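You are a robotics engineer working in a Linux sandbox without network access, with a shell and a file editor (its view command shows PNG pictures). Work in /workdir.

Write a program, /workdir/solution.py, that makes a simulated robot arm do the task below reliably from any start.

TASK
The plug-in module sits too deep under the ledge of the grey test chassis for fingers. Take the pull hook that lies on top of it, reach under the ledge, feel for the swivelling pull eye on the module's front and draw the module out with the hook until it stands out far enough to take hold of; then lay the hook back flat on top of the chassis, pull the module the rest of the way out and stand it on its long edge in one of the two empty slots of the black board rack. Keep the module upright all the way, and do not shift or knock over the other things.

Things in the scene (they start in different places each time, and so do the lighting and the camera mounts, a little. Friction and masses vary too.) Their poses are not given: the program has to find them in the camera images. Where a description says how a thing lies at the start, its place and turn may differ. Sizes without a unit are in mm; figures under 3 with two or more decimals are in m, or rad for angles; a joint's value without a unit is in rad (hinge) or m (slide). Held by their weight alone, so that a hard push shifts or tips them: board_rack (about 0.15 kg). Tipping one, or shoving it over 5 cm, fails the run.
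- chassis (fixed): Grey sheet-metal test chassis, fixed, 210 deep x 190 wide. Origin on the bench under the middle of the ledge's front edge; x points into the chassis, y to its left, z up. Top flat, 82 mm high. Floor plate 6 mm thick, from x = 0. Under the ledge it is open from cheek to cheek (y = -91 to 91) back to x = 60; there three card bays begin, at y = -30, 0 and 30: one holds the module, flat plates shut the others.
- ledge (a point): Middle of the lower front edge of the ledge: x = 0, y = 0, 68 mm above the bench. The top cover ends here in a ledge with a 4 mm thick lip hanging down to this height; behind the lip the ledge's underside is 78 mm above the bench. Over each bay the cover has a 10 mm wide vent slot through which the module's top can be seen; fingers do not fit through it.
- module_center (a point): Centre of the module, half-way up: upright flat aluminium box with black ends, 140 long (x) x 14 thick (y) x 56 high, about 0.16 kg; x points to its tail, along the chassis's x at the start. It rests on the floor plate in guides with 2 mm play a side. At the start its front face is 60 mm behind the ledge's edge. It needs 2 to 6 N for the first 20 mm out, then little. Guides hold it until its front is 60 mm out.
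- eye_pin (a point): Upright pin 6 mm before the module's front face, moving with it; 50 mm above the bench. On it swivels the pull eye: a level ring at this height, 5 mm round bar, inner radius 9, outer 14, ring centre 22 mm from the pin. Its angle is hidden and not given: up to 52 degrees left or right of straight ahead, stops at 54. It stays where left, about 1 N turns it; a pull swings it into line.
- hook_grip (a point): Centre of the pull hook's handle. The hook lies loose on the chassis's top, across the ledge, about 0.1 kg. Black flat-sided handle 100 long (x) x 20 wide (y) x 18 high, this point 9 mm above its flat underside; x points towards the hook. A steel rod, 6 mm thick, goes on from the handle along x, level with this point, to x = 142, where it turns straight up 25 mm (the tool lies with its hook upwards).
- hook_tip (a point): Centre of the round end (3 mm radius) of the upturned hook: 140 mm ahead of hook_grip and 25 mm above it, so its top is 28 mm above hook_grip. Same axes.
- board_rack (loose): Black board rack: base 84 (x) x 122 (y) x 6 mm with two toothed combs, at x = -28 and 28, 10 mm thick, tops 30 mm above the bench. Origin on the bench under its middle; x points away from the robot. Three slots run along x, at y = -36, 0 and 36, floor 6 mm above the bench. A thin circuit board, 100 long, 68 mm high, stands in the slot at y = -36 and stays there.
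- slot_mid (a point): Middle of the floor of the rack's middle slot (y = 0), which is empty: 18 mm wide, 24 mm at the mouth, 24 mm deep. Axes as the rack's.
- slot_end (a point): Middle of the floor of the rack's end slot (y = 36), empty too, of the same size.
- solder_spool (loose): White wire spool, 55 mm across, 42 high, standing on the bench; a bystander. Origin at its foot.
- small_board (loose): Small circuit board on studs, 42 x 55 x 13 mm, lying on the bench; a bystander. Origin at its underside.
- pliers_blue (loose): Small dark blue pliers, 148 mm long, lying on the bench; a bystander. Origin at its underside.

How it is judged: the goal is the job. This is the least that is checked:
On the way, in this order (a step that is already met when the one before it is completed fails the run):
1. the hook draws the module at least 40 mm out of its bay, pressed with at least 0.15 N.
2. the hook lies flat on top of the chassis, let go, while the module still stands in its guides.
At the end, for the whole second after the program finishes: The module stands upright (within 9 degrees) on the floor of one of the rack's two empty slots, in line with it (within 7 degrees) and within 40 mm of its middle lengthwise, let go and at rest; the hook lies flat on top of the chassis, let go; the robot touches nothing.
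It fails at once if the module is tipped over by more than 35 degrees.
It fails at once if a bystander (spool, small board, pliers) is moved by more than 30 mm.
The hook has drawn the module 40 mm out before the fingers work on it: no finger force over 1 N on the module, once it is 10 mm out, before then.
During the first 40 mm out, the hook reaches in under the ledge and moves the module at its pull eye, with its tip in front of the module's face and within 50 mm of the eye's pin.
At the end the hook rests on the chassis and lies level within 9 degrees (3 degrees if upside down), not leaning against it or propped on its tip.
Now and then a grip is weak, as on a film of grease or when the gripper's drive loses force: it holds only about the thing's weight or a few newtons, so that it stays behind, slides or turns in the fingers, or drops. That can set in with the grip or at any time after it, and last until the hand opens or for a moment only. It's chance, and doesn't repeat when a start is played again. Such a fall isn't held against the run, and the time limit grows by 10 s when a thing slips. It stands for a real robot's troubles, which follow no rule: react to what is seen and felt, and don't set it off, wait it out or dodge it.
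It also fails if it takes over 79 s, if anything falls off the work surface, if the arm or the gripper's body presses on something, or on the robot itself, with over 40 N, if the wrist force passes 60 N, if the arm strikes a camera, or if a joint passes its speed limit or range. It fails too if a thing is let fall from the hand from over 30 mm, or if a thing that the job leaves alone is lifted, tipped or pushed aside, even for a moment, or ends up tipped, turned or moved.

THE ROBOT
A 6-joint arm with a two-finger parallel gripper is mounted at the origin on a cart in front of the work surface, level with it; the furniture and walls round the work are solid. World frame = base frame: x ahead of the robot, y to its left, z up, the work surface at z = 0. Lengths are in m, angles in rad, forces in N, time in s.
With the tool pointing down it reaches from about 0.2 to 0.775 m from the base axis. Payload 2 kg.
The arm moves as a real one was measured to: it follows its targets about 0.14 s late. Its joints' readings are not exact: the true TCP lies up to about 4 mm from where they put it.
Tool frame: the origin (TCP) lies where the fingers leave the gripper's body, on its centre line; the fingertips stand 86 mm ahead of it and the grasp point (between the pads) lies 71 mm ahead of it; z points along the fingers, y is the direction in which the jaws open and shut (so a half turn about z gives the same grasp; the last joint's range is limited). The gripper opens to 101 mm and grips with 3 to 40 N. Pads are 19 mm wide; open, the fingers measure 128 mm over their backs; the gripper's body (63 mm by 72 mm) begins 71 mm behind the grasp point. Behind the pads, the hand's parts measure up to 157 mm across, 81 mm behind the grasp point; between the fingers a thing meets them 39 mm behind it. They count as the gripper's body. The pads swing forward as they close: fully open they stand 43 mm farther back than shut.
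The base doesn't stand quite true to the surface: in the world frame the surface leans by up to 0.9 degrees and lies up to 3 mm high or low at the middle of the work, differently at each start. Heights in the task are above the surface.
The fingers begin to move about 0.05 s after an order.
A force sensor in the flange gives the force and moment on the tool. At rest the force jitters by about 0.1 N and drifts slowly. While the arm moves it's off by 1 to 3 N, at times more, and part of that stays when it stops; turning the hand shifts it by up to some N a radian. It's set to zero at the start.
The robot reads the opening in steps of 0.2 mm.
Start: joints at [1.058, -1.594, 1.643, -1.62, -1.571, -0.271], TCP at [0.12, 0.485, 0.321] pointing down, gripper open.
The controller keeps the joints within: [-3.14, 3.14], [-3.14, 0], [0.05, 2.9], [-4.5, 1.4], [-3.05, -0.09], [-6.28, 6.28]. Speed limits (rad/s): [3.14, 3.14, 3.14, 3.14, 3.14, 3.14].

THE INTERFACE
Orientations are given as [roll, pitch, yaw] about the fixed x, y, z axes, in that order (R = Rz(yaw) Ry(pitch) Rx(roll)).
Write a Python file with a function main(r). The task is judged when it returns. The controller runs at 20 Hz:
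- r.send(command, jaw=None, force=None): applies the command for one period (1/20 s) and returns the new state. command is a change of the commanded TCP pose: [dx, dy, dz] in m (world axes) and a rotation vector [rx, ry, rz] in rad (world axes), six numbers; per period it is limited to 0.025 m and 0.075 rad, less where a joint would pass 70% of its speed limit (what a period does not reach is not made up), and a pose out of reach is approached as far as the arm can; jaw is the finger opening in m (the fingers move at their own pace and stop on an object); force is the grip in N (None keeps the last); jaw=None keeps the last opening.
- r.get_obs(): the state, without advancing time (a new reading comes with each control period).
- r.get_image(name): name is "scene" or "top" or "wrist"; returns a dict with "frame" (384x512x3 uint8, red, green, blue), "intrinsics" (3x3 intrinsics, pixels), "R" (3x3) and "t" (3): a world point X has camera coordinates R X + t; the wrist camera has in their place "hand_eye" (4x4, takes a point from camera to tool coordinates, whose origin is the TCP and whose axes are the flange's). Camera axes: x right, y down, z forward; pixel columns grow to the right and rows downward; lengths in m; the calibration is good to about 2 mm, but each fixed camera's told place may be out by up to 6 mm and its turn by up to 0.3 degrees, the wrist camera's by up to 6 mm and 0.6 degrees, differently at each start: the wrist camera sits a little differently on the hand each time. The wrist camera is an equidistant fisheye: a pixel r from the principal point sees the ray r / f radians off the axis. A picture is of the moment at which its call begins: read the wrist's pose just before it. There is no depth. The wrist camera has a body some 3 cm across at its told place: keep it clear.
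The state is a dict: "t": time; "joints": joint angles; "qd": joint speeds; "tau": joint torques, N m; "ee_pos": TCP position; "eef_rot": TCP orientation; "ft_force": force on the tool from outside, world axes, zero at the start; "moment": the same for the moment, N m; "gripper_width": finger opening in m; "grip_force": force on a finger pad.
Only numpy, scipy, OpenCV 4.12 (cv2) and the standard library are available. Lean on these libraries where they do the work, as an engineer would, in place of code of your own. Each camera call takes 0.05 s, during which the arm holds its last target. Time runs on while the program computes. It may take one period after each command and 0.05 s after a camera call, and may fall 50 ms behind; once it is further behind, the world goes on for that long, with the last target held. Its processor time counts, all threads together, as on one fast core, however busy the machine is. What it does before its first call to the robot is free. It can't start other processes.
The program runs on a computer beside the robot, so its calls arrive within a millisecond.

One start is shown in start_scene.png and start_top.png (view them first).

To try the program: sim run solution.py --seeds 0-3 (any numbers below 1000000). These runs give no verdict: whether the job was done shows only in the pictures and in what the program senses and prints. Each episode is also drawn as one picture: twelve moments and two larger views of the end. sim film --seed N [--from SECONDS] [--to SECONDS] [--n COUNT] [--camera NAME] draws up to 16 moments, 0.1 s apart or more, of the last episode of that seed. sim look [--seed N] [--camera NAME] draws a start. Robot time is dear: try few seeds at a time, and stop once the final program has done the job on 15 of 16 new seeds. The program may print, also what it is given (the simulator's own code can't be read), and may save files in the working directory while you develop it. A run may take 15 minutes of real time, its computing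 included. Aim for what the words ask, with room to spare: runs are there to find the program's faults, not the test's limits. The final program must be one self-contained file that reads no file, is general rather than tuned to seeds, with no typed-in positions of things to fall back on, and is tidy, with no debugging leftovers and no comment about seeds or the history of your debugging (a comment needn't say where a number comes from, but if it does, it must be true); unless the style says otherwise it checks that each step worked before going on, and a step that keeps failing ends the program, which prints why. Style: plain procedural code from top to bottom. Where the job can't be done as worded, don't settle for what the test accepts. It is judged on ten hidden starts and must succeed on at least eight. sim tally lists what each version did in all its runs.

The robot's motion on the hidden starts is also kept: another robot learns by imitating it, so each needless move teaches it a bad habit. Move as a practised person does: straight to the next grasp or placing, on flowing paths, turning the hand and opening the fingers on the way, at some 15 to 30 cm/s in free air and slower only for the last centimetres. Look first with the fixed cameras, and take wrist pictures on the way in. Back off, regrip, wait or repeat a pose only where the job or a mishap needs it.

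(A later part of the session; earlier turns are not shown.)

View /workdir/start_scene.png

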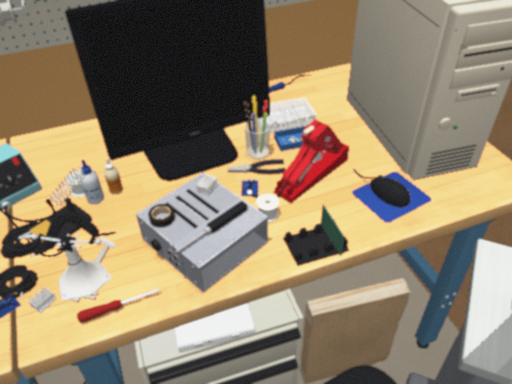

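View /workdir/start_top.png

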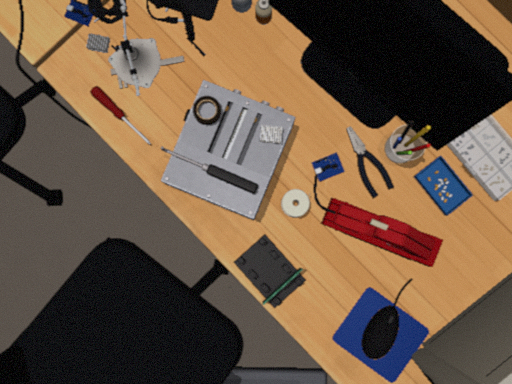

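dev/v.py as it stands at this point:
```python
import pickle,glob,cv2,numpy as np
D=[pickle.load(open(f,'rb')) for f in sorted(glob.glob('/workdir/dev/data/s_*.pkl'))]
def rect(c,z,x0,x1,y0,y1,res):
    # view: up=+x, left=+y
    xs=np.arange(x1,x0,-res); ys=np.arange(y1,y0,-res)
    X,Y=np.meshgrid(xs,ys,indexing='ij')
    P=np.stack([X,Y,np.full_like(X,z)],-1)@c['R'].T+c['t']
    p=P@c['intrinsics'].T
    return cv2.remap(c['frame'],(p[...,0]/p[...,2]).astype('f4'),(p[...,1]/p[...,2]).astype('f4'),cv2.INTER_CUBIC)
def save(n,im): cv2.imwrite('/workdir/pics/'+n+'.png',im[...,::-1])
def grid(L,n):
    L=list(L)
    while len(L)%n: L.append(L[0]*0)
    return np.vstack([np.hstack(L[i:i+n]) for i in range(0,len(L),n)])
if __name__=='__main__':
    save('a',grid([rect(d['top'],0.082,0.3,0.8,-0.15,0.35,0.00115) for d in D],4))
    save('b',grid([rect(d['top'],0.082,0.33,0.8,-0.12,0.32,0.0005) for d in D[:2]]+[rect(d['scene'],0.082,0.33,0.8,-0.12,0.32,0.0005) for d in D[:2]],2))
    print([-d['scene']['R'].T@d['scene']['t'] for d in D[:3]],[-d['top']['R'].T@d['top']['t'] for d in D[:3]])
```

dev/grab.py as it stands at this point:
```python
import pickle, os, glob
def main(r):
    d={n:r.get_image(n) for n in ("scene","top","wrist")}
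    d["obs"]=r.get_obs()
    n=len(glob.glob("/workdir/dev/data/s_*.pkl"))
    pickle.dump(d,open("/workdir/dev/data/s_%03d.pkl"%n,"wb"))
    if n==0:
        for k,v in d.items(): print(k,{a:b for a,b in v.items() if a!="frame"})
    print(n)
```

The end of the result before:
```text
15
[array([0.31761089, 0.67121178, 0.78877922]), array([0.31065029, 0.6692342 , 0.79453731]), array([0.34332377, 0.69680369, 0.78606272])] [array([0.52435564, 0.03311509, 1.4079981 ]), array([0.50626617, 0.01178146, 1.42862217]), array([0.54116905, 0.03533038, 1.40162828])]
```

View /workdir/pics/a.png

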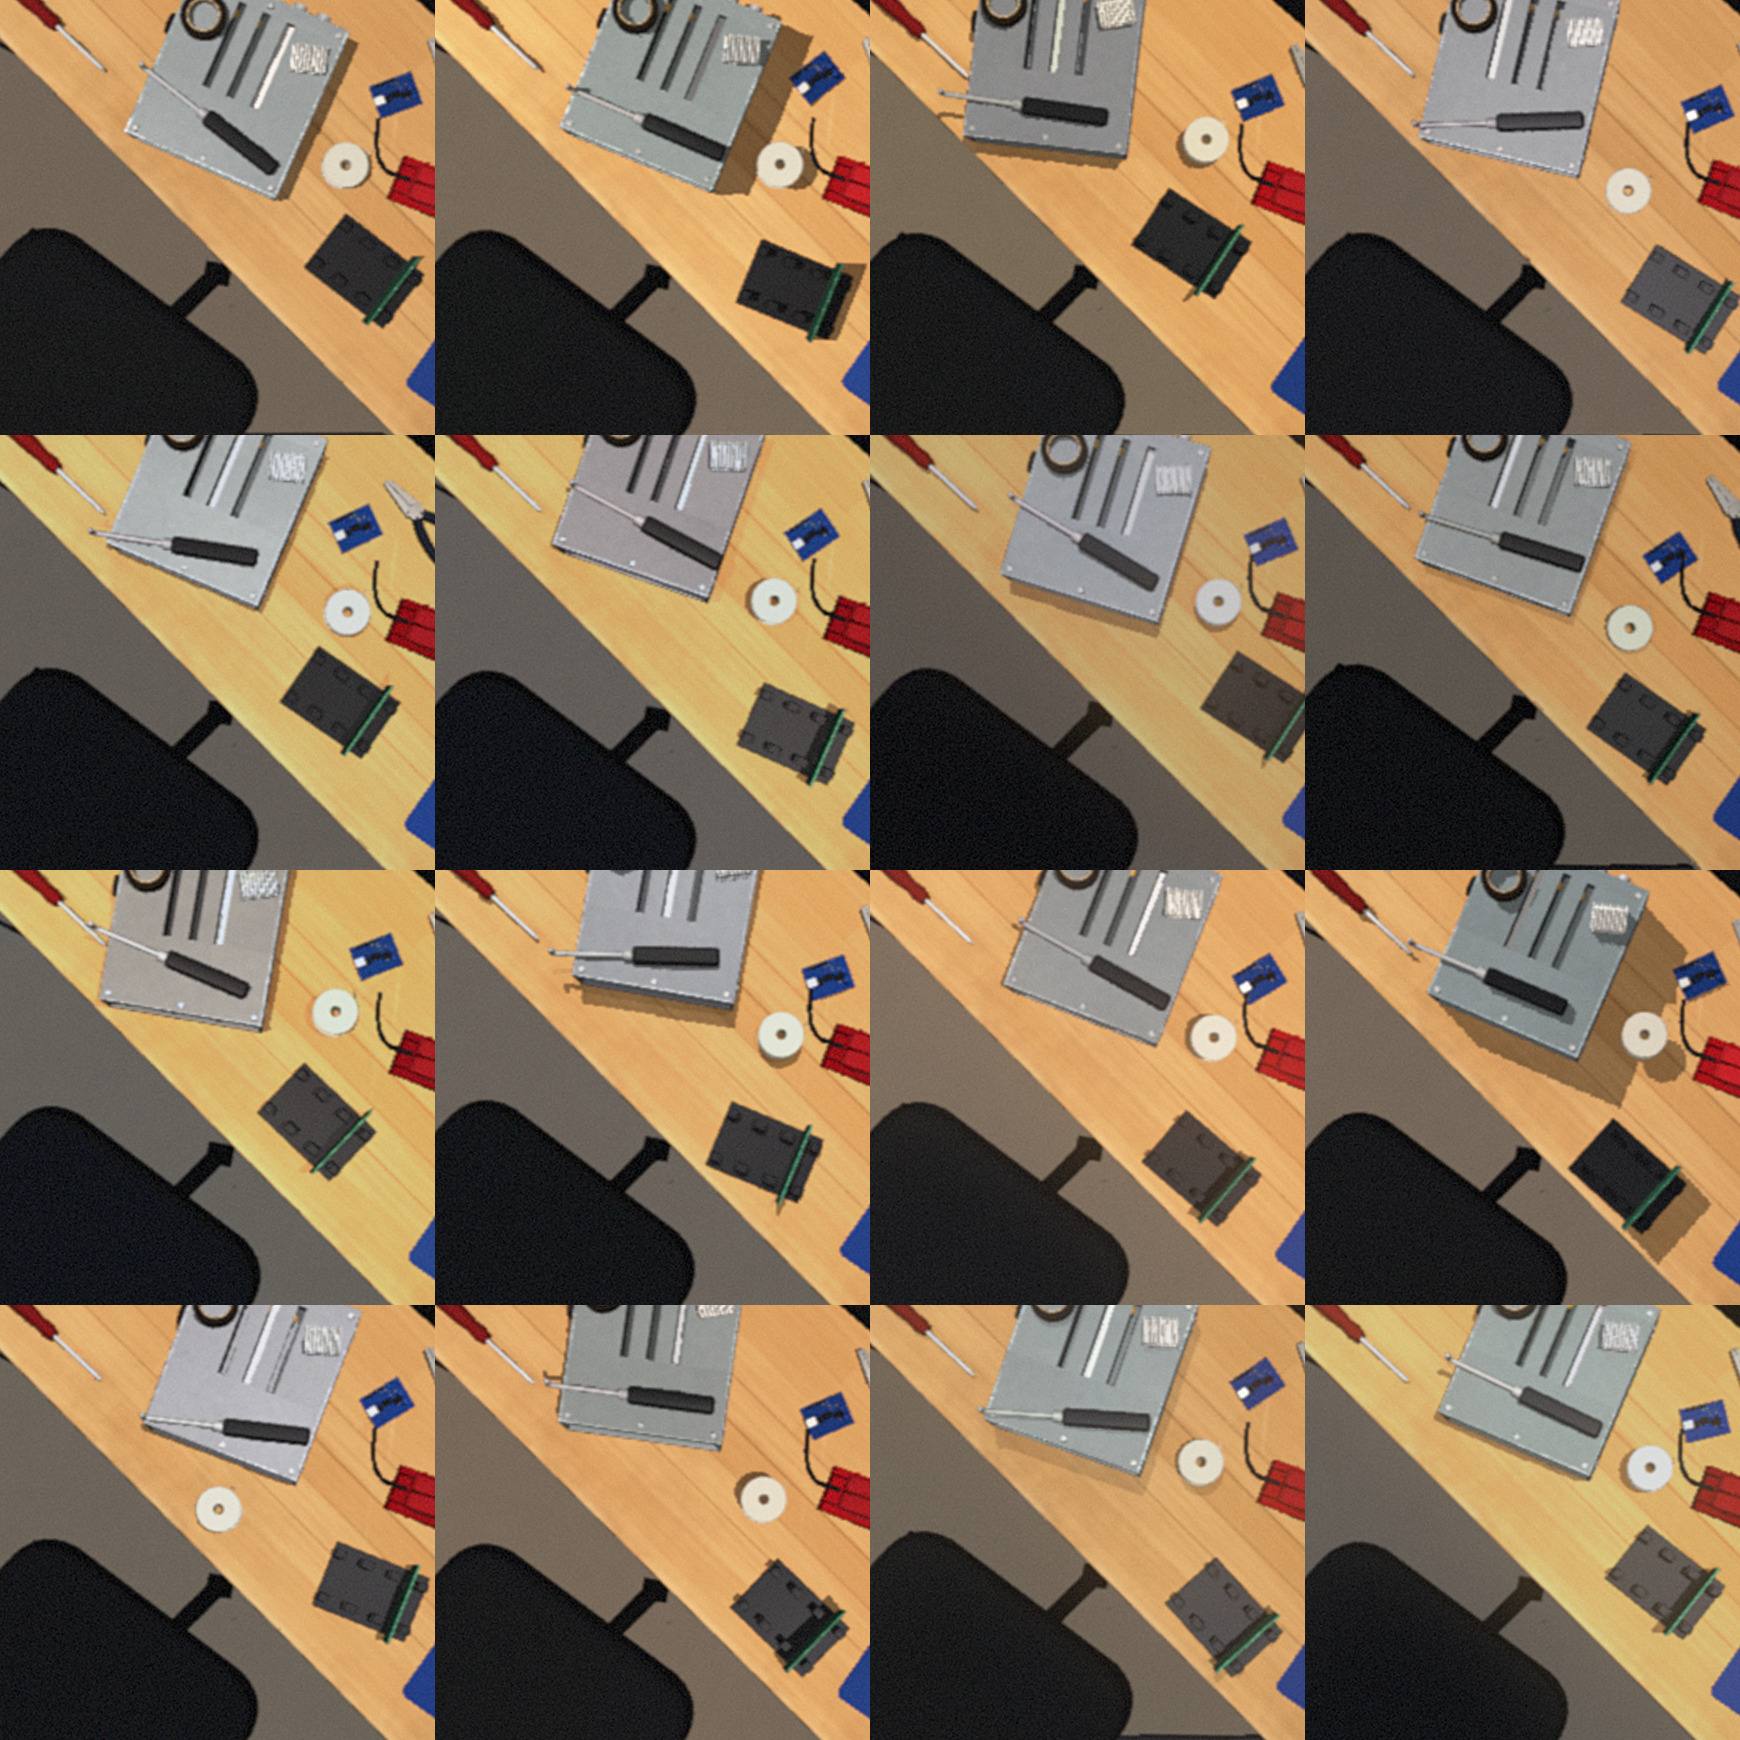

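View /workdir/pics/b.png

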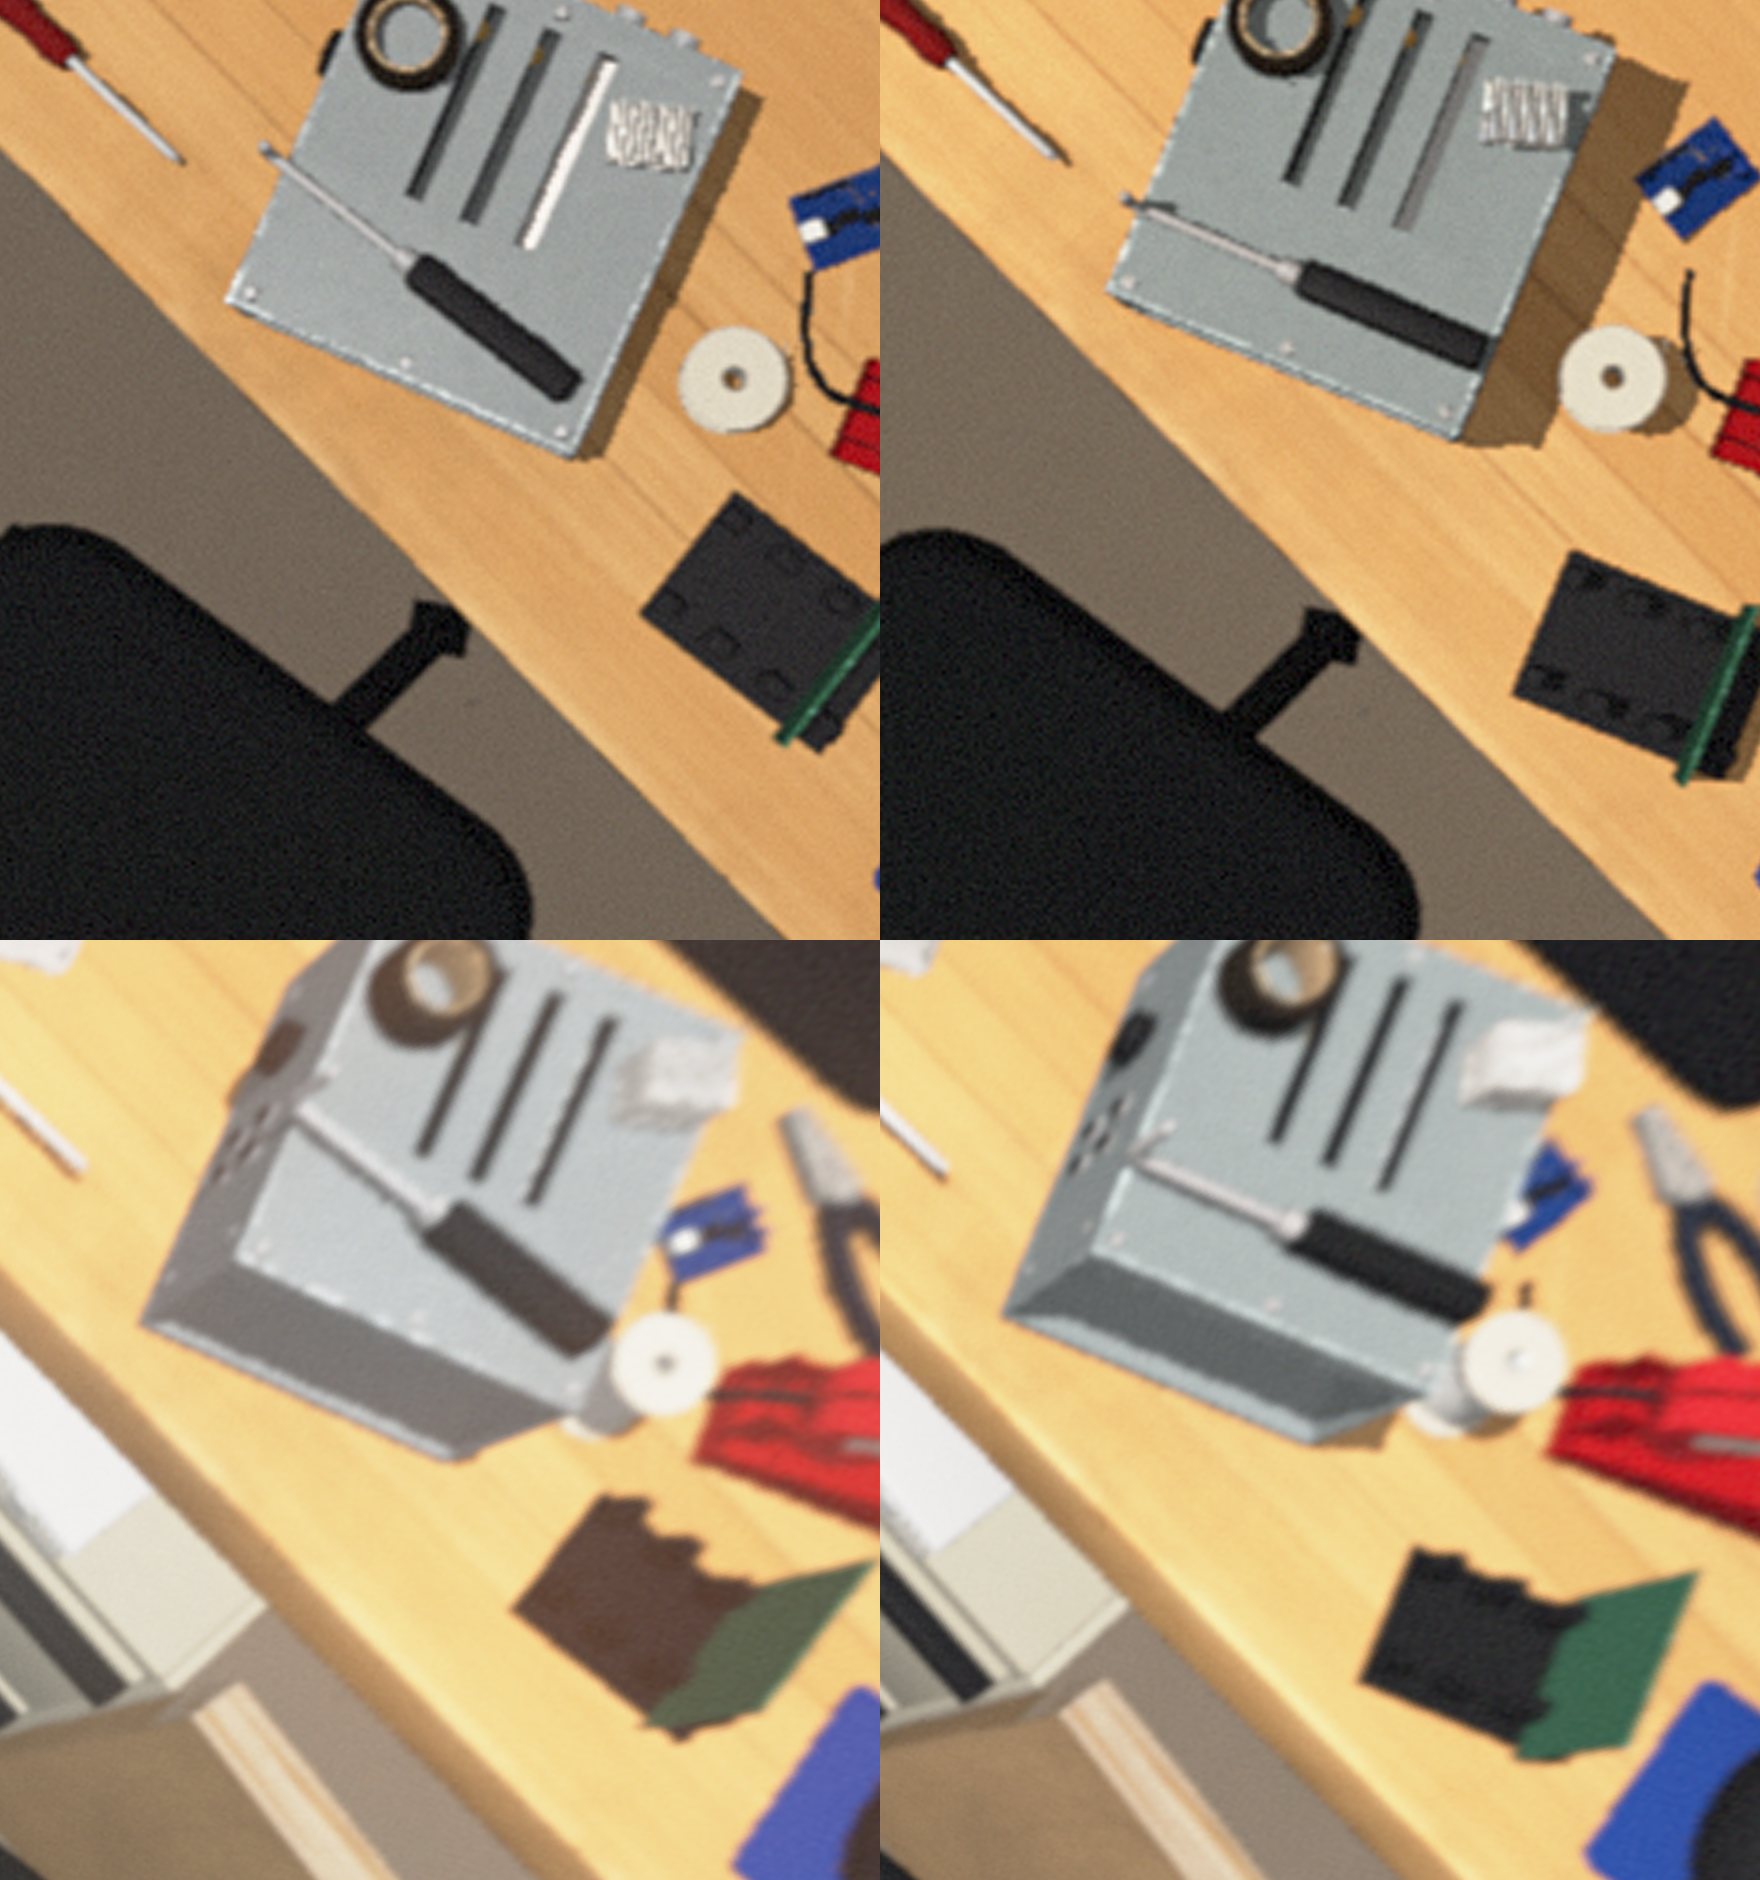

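```bash
cd /workdir; time (for s in $(seq 16 63); do sim look --seed $s --camera top; done > dev/looks.txt); cat > dev/v2.py <<'E'
from v import *
L=[cv2.imread(l.split()[-1])[...,::-1][60:330,110:370] for l in open('/workdir/dev/looks.txt')]
save('a',grid(L,8))
d=D[12]
save('b',np.hstack([rect(d['top'],0.042,0.45,0.85,-0.1,0.3,0.0005),cv2.resize(d['scene']['frame'][120:320,110:310],(800,800),interpolation=cv2.INTER_CUBIC)[:len(np.arange(0.85,0.45,-0.0005))]]))
E
cd dev; python3 v2.py; rm ../pics/look_*
```

View /workdir/pics/a.png

View /workdir/pics/b.png

```text

real	3m21.712s
user	0m2.038s
sys	0m0.432s
```

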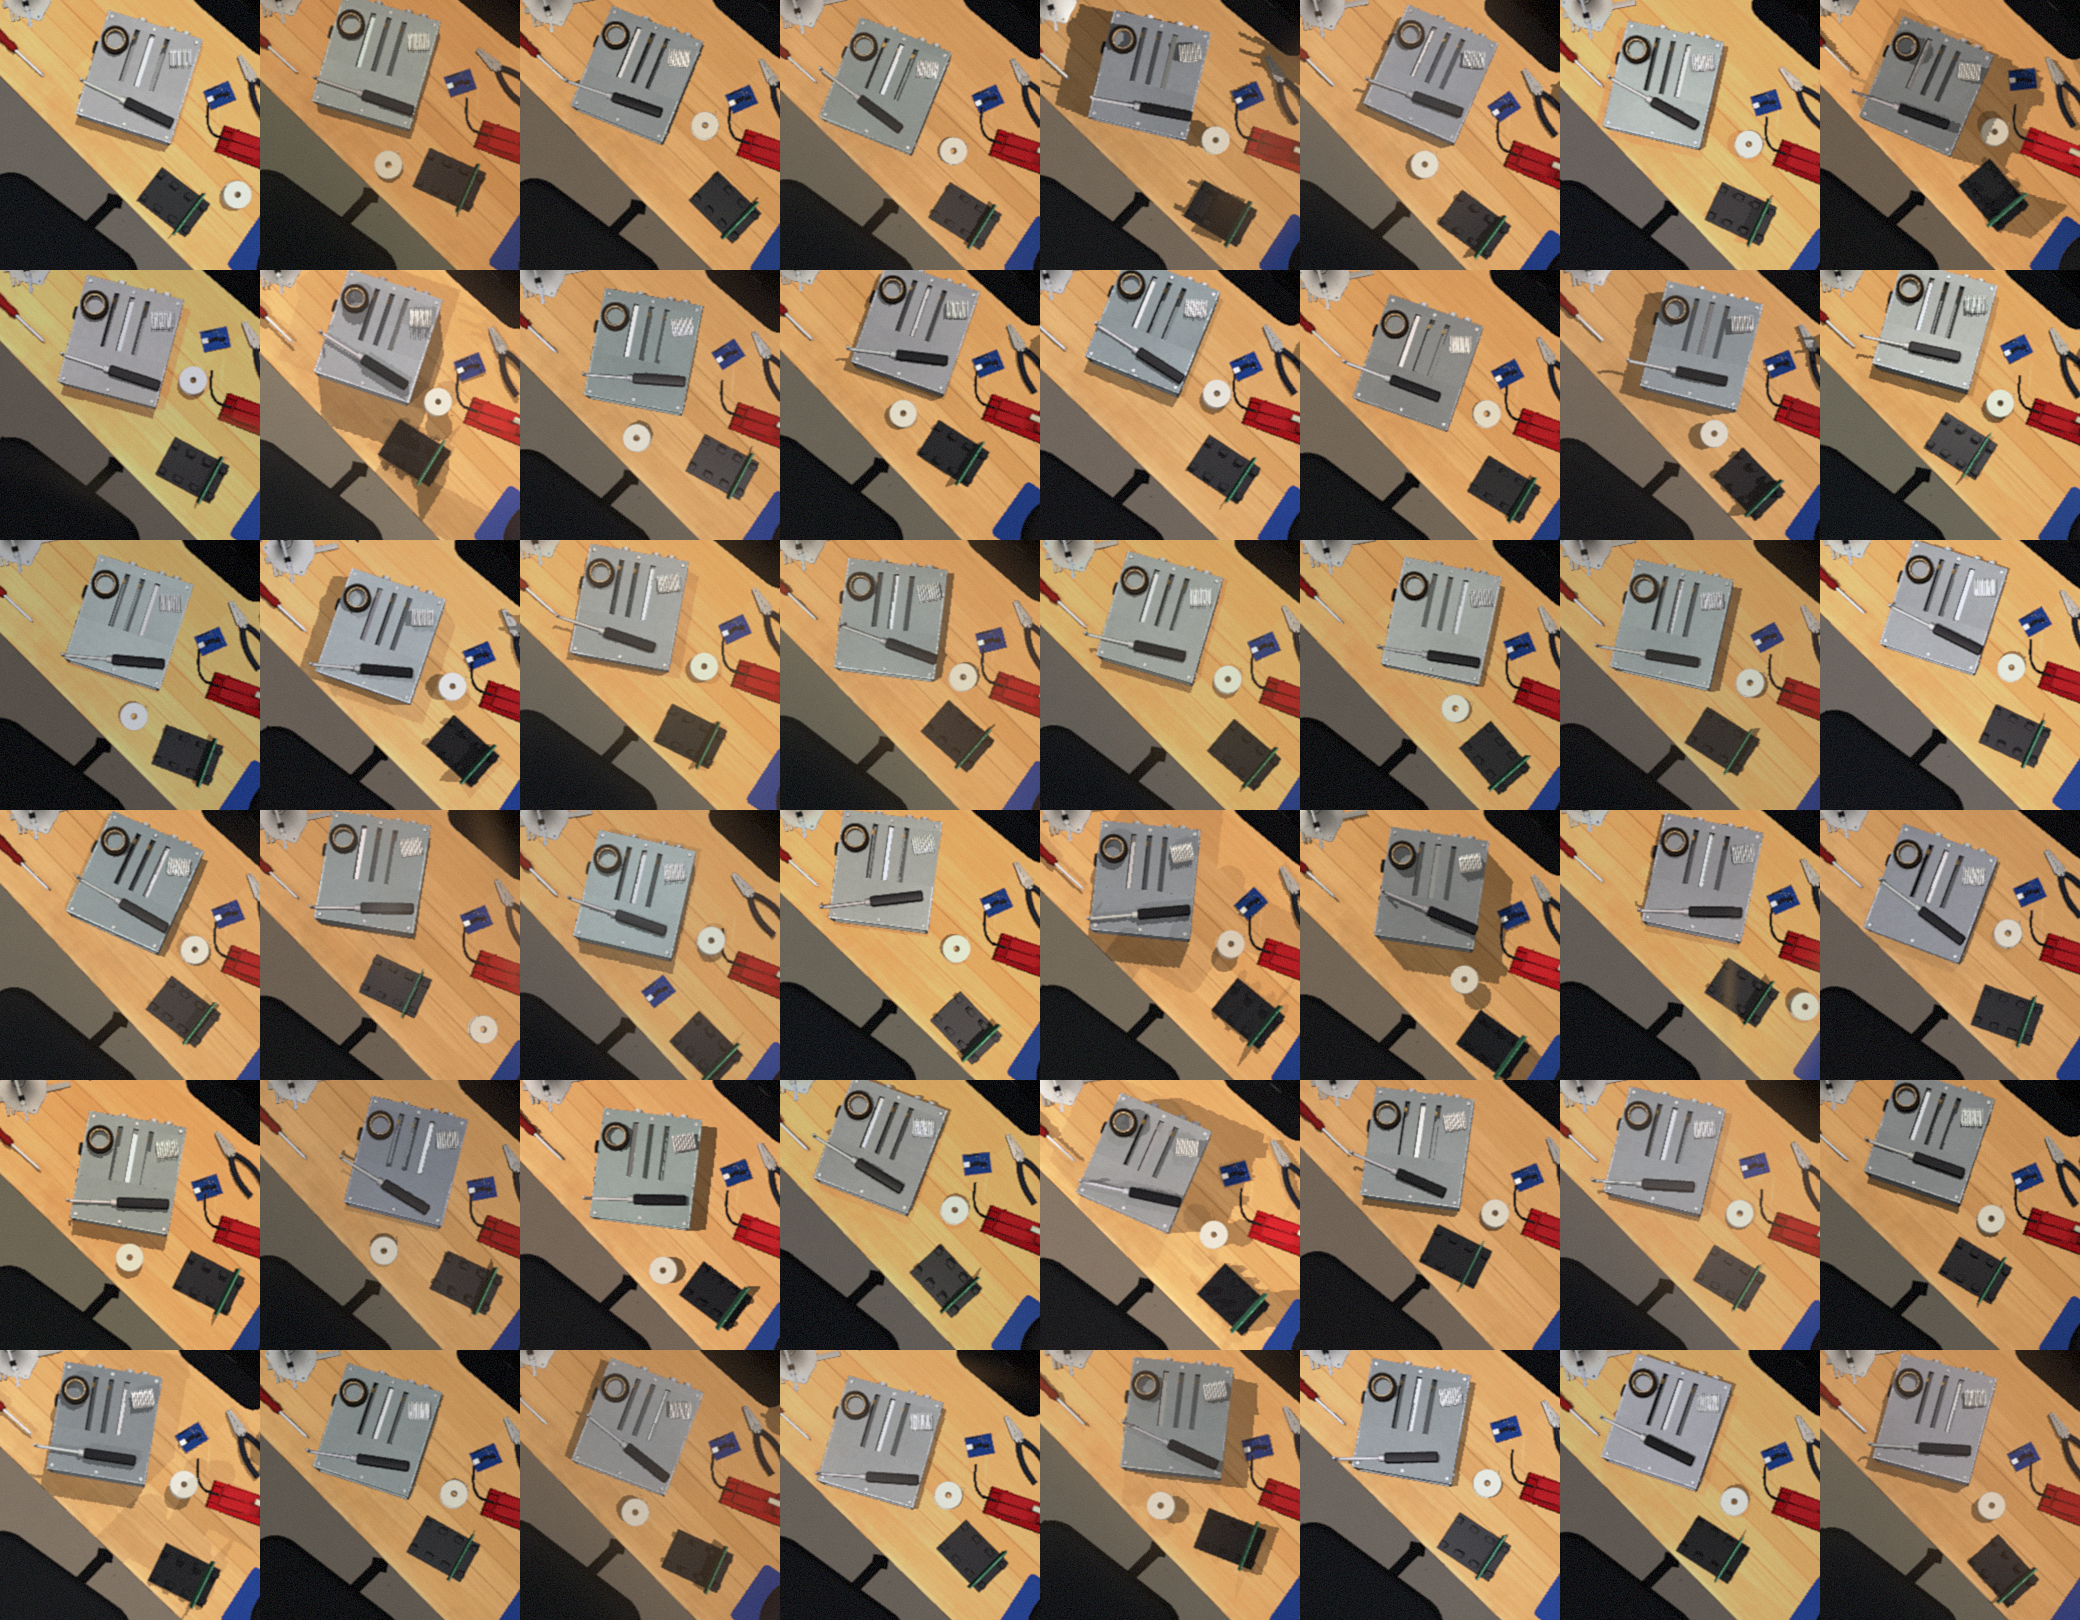

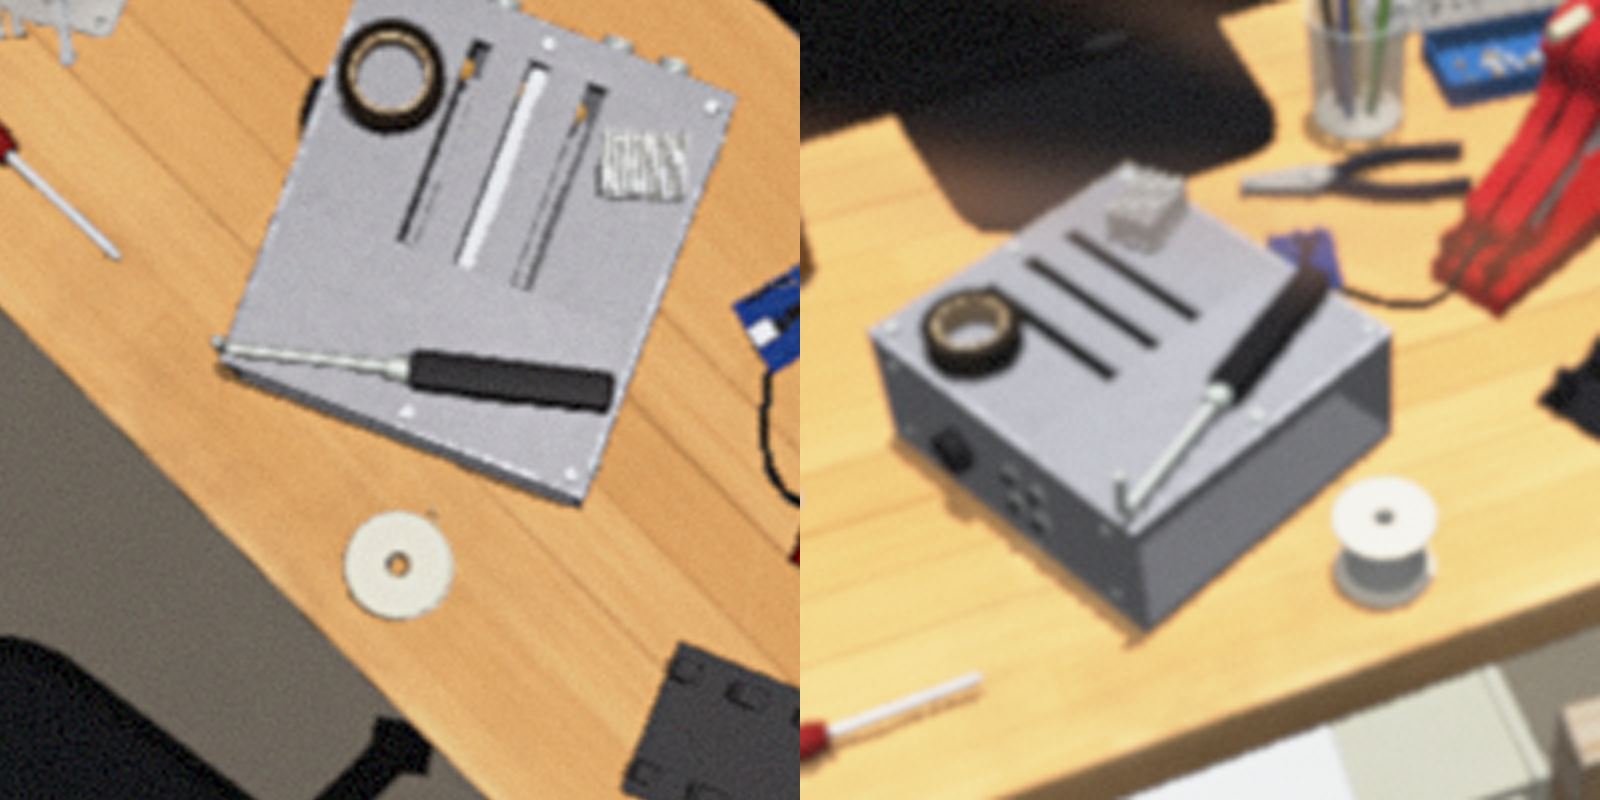

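```bash
cd /workdir; sim run dev/grab.py --seeds 17,20,21,23,25,26,27,30,31,32,37,41,42,44,45,48,49,50,52,53,58,60,62,63 | grep -E "^seed" | tr '\n' ' '; cd dev; cat > v3.py <<'E'
from v import *
save('a',grid([d['wrist']['frame'][200:] for d in D[:12]],3))
for d in D[:12]: print(d['wrist']['hand_eye'][:3,3].round(4), cv2.Rodrigues(D[0]['wrist']['hand_eye'][:3,:3].T@d['wrist']['hand_eye'][:3,:3])[0].ravel().round(4), d['wrist']['intrinsics'][[0,0,1],[0,2,2]].round(1),d['obs']['gripper_width'])
save('b',cv2.resize(D[0]['wrist']['frame'][200:],None,fx=3.5,fy=3.5,interpolation=cv2.INTER_CUBIC))
E
python3 v3.py
```

View /workdir/pics/a.png

View /workdir/pics/b.png

```text
seed 17: ran (1.45 s) seed 20: ran (1.45 s) seed 21: ran (1.45 s) seed 23: ran (1.45 s) seed 25: ran (1.45 s) seed 26: ran (1.45 s) seed 27: ran (1.45 s) seed 30: ran (1.45 s) seed 31: ran (1.45 s) seed 32: ran (1.45 s) seed 37: ran (1.45 s) seed 41: ran (1.45 s) seed 42: ran (1.45 s) seed 44: ran (1.45 s) seed 45: ran (1.45 s) seed 48: ran (1.45 s) seed 49: ran (1.45 s) seed 50: ran (1.45 s) seed 52: ran (1.45 s) seed 53: ran (1.45 s) seed 58: ran (1.45 s) seed 60: ran (1.45 s) seed 62: ran (1.45 s) seed 63: ran (1.45 s) [ 0.0842  0.0072 -0.0873] [0. 0. 0.] [297.3 257.2 190.6] 0.10084800000000001
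[ 0.0842  0.0072 -0.0873] [0. 0. 0.] [297.3 257.2 190.6] 0.10084800000000001
[ 0.0842  0.0072 -0.0873] [0. 0. 0.] [297.3 257.2 190.6] 0.10084800000000001
[ 0.0842  0.0072 -0.0873] [0. 0. 0.] [297.3 257.2 190.6] 0.10084800000000001
[ 0.0842  0.0072 -0.0873] [0. 0. 0.] [297.3 257.2 190.6] 0.10084800000000001
[ 0.0842  0.0072 -0.0873] [0. 0. 0.] [297.3 257.2 190.6] 0.10084800000000001
[ 0.0842  0.0072 -0.0873] [0. 0. 0.] [297.3 257.2 190.6] 0.10084800000000001
[ 0.0842  0.0072 -0.0873] [0. 0. 0.] [297.3 257.2 190.6] 0.10084800000000001
[ 0.0842  0.0072 -0.0873] [0. 0. 0.] [297.3 257.2 190.6] 0.10084800000000001
[ 0.0842  0.0072 -0.0873] [0. 0. 0.] [297.3 257.2 190.6] 0.10084800000000001
[ 0.0842  0.0072 -0.0873] [0. 0. 0.] [297.3 257.2 190.6] 0.10084800000000001
[ 0.0842  0.0072 -0.0873] [0. 0. 0.] [297.3 257.2 190.6] 0.10084800000000001
```

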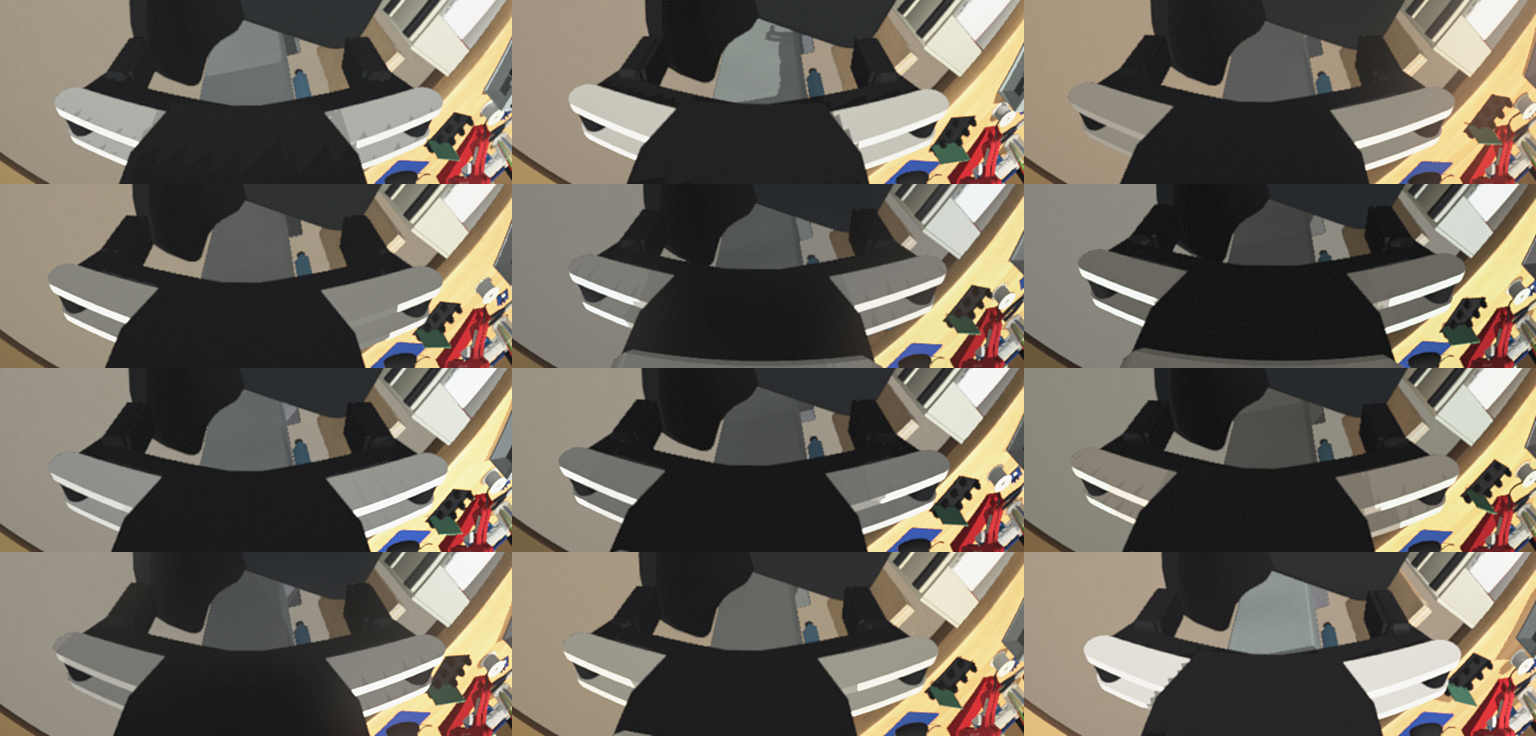

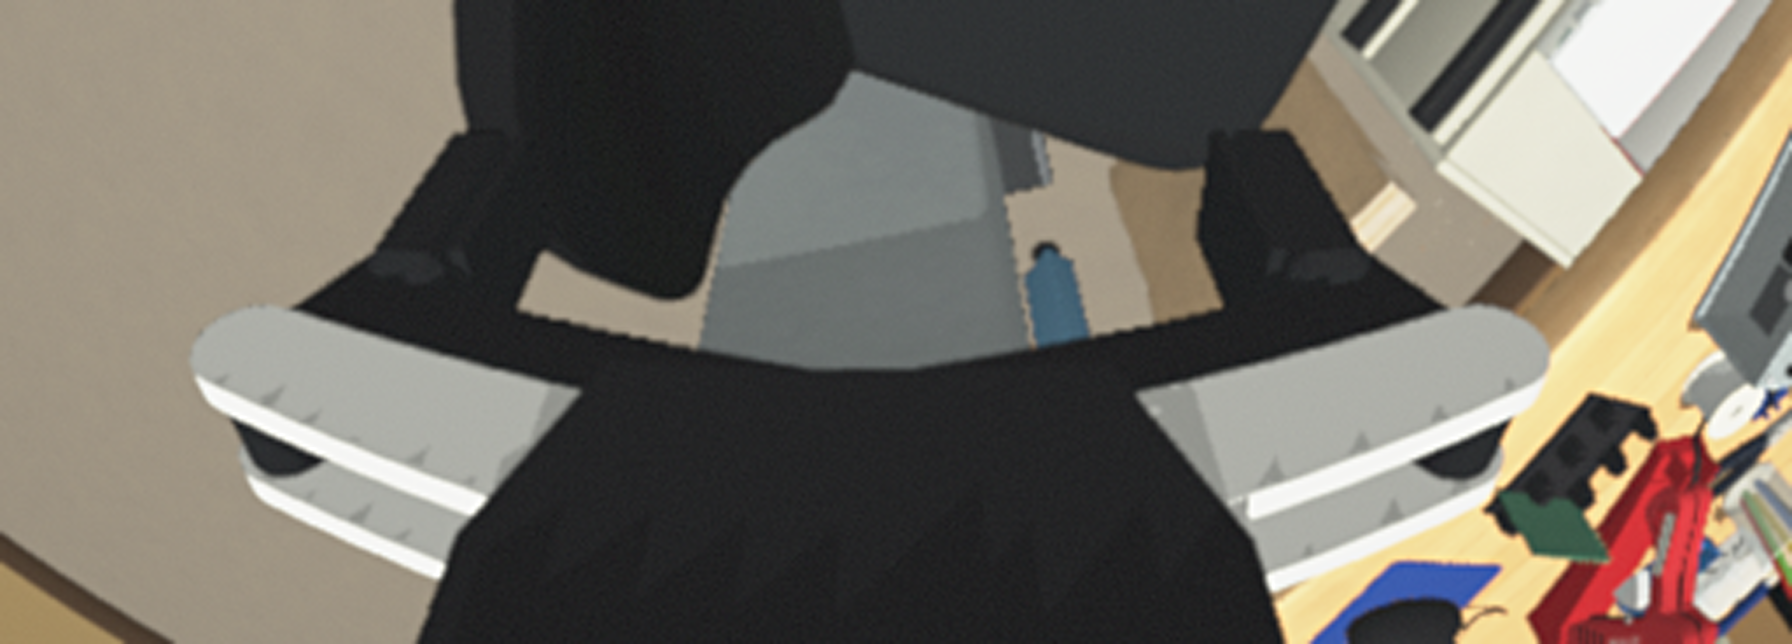

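```bash
cd /workdir/dev; cat > top.py <<'E'
import numpy as np, cv2
RES=0.002
X1,Y1,NX,NY=0.92,0.42,300,400
def plan_view(c,z):
    X,Y=np.meshgrid(X1-RES*np.arange(NX),Y1-RES*np.arange(NY),indexing='ij')
    p=(np.stack([X,Y,np.full_like(X,z)],-1)@c['R'].T+c['t'])@c['intrinsics'].T
    return cv2.remap(c['frame'],(p[...,0]/p[...,2]).astype('f4'),(p[...,1]/p[...,2]).astype('f4'),cv2.INTER_LINEAR,borderMode=cv2.BORDER_REPLICATE).astype('f4')
def xy(col,row): return np.array([X1-RES*row,Y1-RES*col])
def wood(im):
    r,g,b=cv2.split(im)
    return np.clip(((r-b)/(r+b+20)-0.12)/0.1,0,1)*np.clip((g/(r+1)-0.4)/0.1,0,1)
def match(chs,parts,yaws,half):
    n=int(half/RES); g=-RES*np.arange(-n,n+1); X,Y=np.meshgrid(g,g,indexing='ij'); best=(-9,)
    for a in yaws:
        u=X*np.cos(a)+Y*np.sin(a); v=-X*np.sin(a)+Y*np.cos(a); s=0
        for ch,pp in zip(chs,parts):
            k=np.zeros_like(u,'f4')
            for m,w in pp(u,v): k+=w*m/m.sum()
            s=s+cv2.filter2D(ch,-1,k)
        _,mx,_,loc=cv2.minMaxLoc(s)
        if mx>best[0]: best=(mx,xy(*loc),a)
    return best
def box(u,v,x0,x1,y0,y1): return (u>x0)&(u<x1)&(v>y0)&(v<y1)
def find(c):
    im=plan_view(c,0.082); w=wood(im)
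    def ch(u,v):
        i=box(u,v,-.105,.105,-.095,.095); return [(box(u,v,-.12,.12,-.11,.11)&~i,1),(i&~box(u,v,-.09,.09,-.08,.08),-1)]
    s,p,a=match([w],[ch],np.radians(np.arange(-45,45,2)),0.17)
    C=(p-0.105*np.array([np.cos(a),np.sin(a)]),a,s)
    im2=plan_view(c,0.006); w=wood(im2); r,g,b=cv2.split(im2)
    green=np.clip(((g-r)/(g+r+20)-0.03)/0.1,0,1)*np.clip((g-b+2)/6,0,1)
    def rk(u,v):
        i=box(u,v,-.042,.042,-.061,.061); return [(box(u,v,-.052,.052,-.071,.071)&~i,1),(i,-1)]
    s,p,a=match([w,green],[rk,lambda u,v:[(box(u,v,-.05,.05,-.046,-.032),1)]],np.radians(np.arange(-80,40,3)),0.09)
    Rk=(p,a,s)
    im3=plan_view(c,0.042); white=np.clip((im3.min(2)-110)/60,0,1)*(1-wood(im3))
    s,p,a=match([white],[lambda u,v:[(np.hypot(u,v)<.0275,1),((np.hypot(u,v)>.0275)&(np.hypot(u,v)<.036),-1)]],[0],0.04)
    return C,Rk,(p,s)
if __name__=='__main__':
    from v import *
    import time
    seeds=list(range(16))+[17,20,21,23,25,26,27,30,31,32,37,41,42,44,45,48,49,50,52,53,58,60,62,63]
    for sd,d in zip(seeds,D):
        t=time.time(); C,Rk,S=find(d['top']); t=time.time()-t
        a=C[1]; R=np.array([[np.cos(a),-np.sin(a)],[np.sin(a),np.cos(a)]])
        im=plan_view(d['top'],0.072).mean(2); br=[]
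        for y in (-.03,0,.03):
            P=C[0]+np.array([[x,y] for x in np.linspace(.09,.17,20)])@R.T
            br.append(np.mean([cv2.getRectSubPix(im,(1,1),((Y1-p[1])/RES,(X1-p[0])/RES))[0,0] for p in P]))
        b=Rk[1];Rb=np.array([[np.cos(b),-np.sin(b)],[np.sin(b),np.cos(b)]])
        cor=((Rk[0]+np.array([[.042,.061],[-.042,.061]])@Rb.T-C[0])@R*1000).round()
        print(sd,C[0].round(3),round(np.degrees(a)),round(C[2],2),'rack',Rk[0].round(3),round(np.degrees(b)),round(Rk[2],2),cor.tolist(),'spool',((S[0]-C[0])@R*1000).round(),round(S[1],2),'bay',[-30,0,30][np.argmax(br)],np.round(br),round(t,2))
E
python3 top.py
```

```text
0 [0.609 0.119] -23 0.85 rack [ 0.486 -0.076] -38 1.71 [[19.0, -180.0], [-62.0, -158.0]] spool [  68. -153.] 0.88 bay -30 [213.  76.  74.] 1.29
1 [0.617 0.121] -23 0.86 rack [ 0.464 -0.068] -23 1.71 [[-25.0, -173.0], [-109.0, -173.0]] spool [  63. -157.] 0.9 bay -30 [117.  80.  78.] 0.99
2 [0.63  0.151] -7 0.83 rack [ 0.52  -0.022] -32 1.55 [[-24.0, -147.0], [-100.0, -112.0]] spool [  35. -186.] 0.86 bay 0 [ 80. 208.  81.] 1.03
3 [0.62  0.128] -13 0.85 rack [ 0.452 -0.088] -32 1.65 [[-55.0, -204.0], [-135.0, -176.0]] spool [  -1. -154.] 0.89 bay 30 [129.  95. 226.] 0.89
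4 [0.637 0.143] -23 0.87 rack [ 0.49  -0.046] -35 1.58 [[-8.0, -181.0], [-90.0, -163.0]] spool [  40. -195.] 0.9 bay 0 [105. 221.  75.] 0.91
5 [0.643 0.126] -19 0.86 rack [ 0.454 -0.07 ] -23 1.61 [[-68.0, -189.0], [-152.0, -183.0]] spool [  25. -167.] 0.88 bay -30 [213.  76.  70.] 0.95
6 [0.612 0.111] -17 0.85 rack [ 0.486 -0.106] -32 1.26 [[-0.0, -196.0], [-82.0, -174.0]] spool [  48. -155.] 0.9 bay -30 [199.  99.  93.] 1.06
7 [0.625 0.134] -19 0.86 rack [ 0.458 -0.046] -35 1.65 [[-42.0, -178.0], [-123.0, -154.0]] spool [   9. -164.] 0.86 bay 30 [108. 107. 204.] 0.98
8 [0.632 0.142] -9 0.8 rack [ 0.51  -0.018] -44 1.38 [[-26.0, -152.0], [-95.0, -104.0]] spool [  36. -177.] 0.86 bay -30 [224.  70.  62.] 1.05
9 [0.66  0.098] -9 0.82 rack [ 0.474 -0.032] -23 1.52 [[-108.0, -109.0], [-190.0, -89.0]] spool [ -23. -154.] 0.92 bay 0 [ 91. 224.  88.] 1.01
10 [0.632 0.11 ] -21 0.87 rack [ 0.454 -0.034] -41 1.16 [[-54.0, -155.0], [-133.0, -126.0]] spool [  35. -153.] 0.9 bay -30 [236.  88.  81.] 0.91
11 [0.619 0.123] -23 0.88 rack [ 0.446 -0.024] -44 1.62 [[-41.0, -161.0], [-119.0, -131.0]] spool [  60. -154.] 0.89 bay 30 [ 89.  87. 135.] 0.99
12 [0.63  0.098] -21 0.85 rack [ 0.47  -0.084] -23 1.67 [[-40.0, -167.0], [-124.0, -164.0]] spool [-59. -20.] 0.91 bay 0 [138. 231. 170.] 1.04
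13 [0.648 0.118] -9 0.79 rack [ 0.438 -0.064] -44 1.64 [[-110.0, -187.0], [-179.0, -139.0]] spool [ -46. -158.] 0.88 bay -30 [199.  78.  73.] 0.96
14 [0.637 0.13 ] -19 0.85 rack [ 0.436 -0.062] -47 1.46 [[-61.0, -213.0], [-136.0, -173.0]] spool [  39. -158.] 0.9 bay 0 [135. 237. 114.] 0.99
15 [0.639 0.111] -23 0.84 rack [ 0.48  -0.068] -38 1.24 [[-20.0, -179.0], [-102.0, -157.0]] spool [  41. -156.] 0.92 bay -30 [219.  91.  79.] 0.99
17 [0.619 0.101] -15 0.84 rack [ 0.448 -0.06 ] -32 0.8 [[-65.0, -154.0], [-145.0, -129.0]] spool [  15. -152.] 0.88 bay -30 [116.  72.  72.] 1.0
20 [0.626 0.115] -17 0.87 rack [ 0.504 -0.052] -26 0.8 [[-17.0, -141.0], [-99.0, -128.0]] spool [-72. -71.] 0.74 bay 30 [ 85.  86. 207.] 1.01
21 [0.651 0.095] -23 0.83 rack [ 0.458 -0.042] -35 1.53 [[-71.0, -151.0], [-153.0, -133.0]] spool [-56. -62.] 0.91 bay 30 [ 92.  89. 200.] 1.04
23 [0.595 0.123] -23 0.87 rack [ 0.486 -0.054] -50 1.67 [[34.0, -170.0], [-41.0, -132.0]] spool [ 312. -412.] 0.6 bay 30 [ 66.  68. 111.] 0.94
25 [0.596 0.066] -13 0.86 rack [ 0.44 -0.06] -44 1.57 [[-56.0, -127.0], [-128.0, -84.0]] spool [-47. -64.] 0.88 bay 0 [ 87. 122.  85.] 0.95
26 [0.605 0.088] -11 0.87 rack [ 0.488 -0.086] -29 1.3 [[-23.0, -148.0], [-103.0, -122.0]] spool [-57. -17.] 0.91 bay 30 [113.  88. 225.] 0.94
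27 [0.646 0.063] -17 0.82 rack [ 0.506 -0.05 ] -32 1.56 [[-44.0, -101.0], [-125.0, -79.0]] spool [-58. -29.] 0.89 bay 0 [ 69. 192.  66.] 0.93
30 [0.624 0.099] -17 0.87 rack [ 0.506 -0.008] -32 1.02 [[-25.0, -88.0], [-106.0, -67.0]] spool [  27. -147.] 0.91 bay -30 [118.  86.  84.] 0.95
31 [0.656 0.108] -9 0.8 rack [0.548 0.048] -26 1.2 [[-40.0, -31.0], [-120.0, -6.0]] spool [-154. -256.] 0.86 bay 30 [106.  92. 227.] 1.6
32 [0.623 0.066] -11 0.87 rack [ 0.466 -0.066] -47 1.68 [[-59.0, -135.0], [-127.0, -86.0]] spool [-50. -61.] 0.89 bay -30 [196.  95.  95.] 1.1
37 [0.661 0.107] -15 0.78 rack [0.534 0.03 ] -32 1.38 [[-44.0, -61.0], [-125.0, -37.0]] spool [  -3. -161.] 0.9 bay 30 [ 89.  96. 229.] 1.05
41 [0.613 0.094] -19 0.83 rack [ 0.458 -0.056] -20 1.64 [[-54.0, -132.0], [-138.0, -131.0]] spool [-60. -67.] 0.89 bay -30 [191. 100. 104.] 1.08
42 [0.603 0.078] -11 0.88 rack [ 0.492 -0.098] -29 1.69 [[-17.0, -149.0], [-96.0, -123.0]] spool [-52. -29.] 0.86 bay 0 [140. 233. 117.] 0.98
44 [0.63  0.127] -7 0.85 rack [ 0.48  -0.084] -41 1.69 [[-54.0, -200.0], [-124.0, -153.0]] spool [   8. -175.] 0.85 bay 30 [ 79.  80. 184.] 0.96
45 [0.632 0.058] -9 0.86 rack [ 0.434 -0.076] -38 1.76 [[-109.0, -131.0], [-182.0, -90.0]] spool [-57. -86.] 0.86 bay 0 [ 79. 140.  79.] 0.96
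48 [0.619 0.098] -11 0.8 rack [ 0.432 -0.066] -44 1.31 [[-84.0, -168.0], [-154.0, -123.0]] spool [  55. -161.] 0.89 bay 0 [ 87. 212.  89.] 0.98
49 [0.59  0.079] -7 0.88 rack [ 0.448 -0.074] -35 1.76 [[-56.0, -135.0], [-131.0, -95.0]] spool [-83. -57.] 0.87 bay 30 [104.  75. 115.] 0.98
50 [0.614 0.064] -13 0.86 rack [ 0.488 -0.084] -23 1.29 [[-37.0, -119.0], [-120.0, -105.0]] spool [-70.   1.] 0.85 bay -30 [207.  93. 103.] 0.98
52 [0.624 0.111] -7 0.85 rack [0.526 0.022] -26 1.34 [[-27.0, -56.0], [-106.0, -29.0]] spool [   6. -165.] 0.88 bay 0 [141. 238. 125.] 0.99
53 [0.615 0.135] -23 0.88 rack [ 0.448 -0.078] -44 1.75 [[-10.0, -220.0], [-88.0, -189.0]] spool [  31. -175.] 0.9 bay 0 [ 96. 161.  72.] 1.06
58 [0.616 0.094] -21 0.89 rack [ 0.458 -0.066] -26 0.79 [[-43.0, -149.0], [-127.0, -141.0]] spool [-47. -56.] 0.82 bay -30 [146.  89.  86.] 1.03
60 [0.629 0.063] -5 0.85 rack [ 0.51 -0.05] -20 1.42 [[-53.0, -75.0], [-134.0, -53.0]] spool [-59.  16.] 0.87 bay 30 [ 85.  85. 148.] 1.1
62 [0.637 0.134] -19 0.85 rack [0.494 0.012] -32 1.42 [[-41.0, -112.0], [-122.0, -93.0]] spool [   5. -170.] 0.91 bay 0 [ 93. 212.  72.] 1.12
63 [0.635 0.119] -15 0.83 rack [ 0.442 -0.044] -47 1.19 [[-76.0, -178.0], [-147.0, -133.0]] spool [ -27. -149.] 0.86 bay -30 [163.  92.  89.] 0.91
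```

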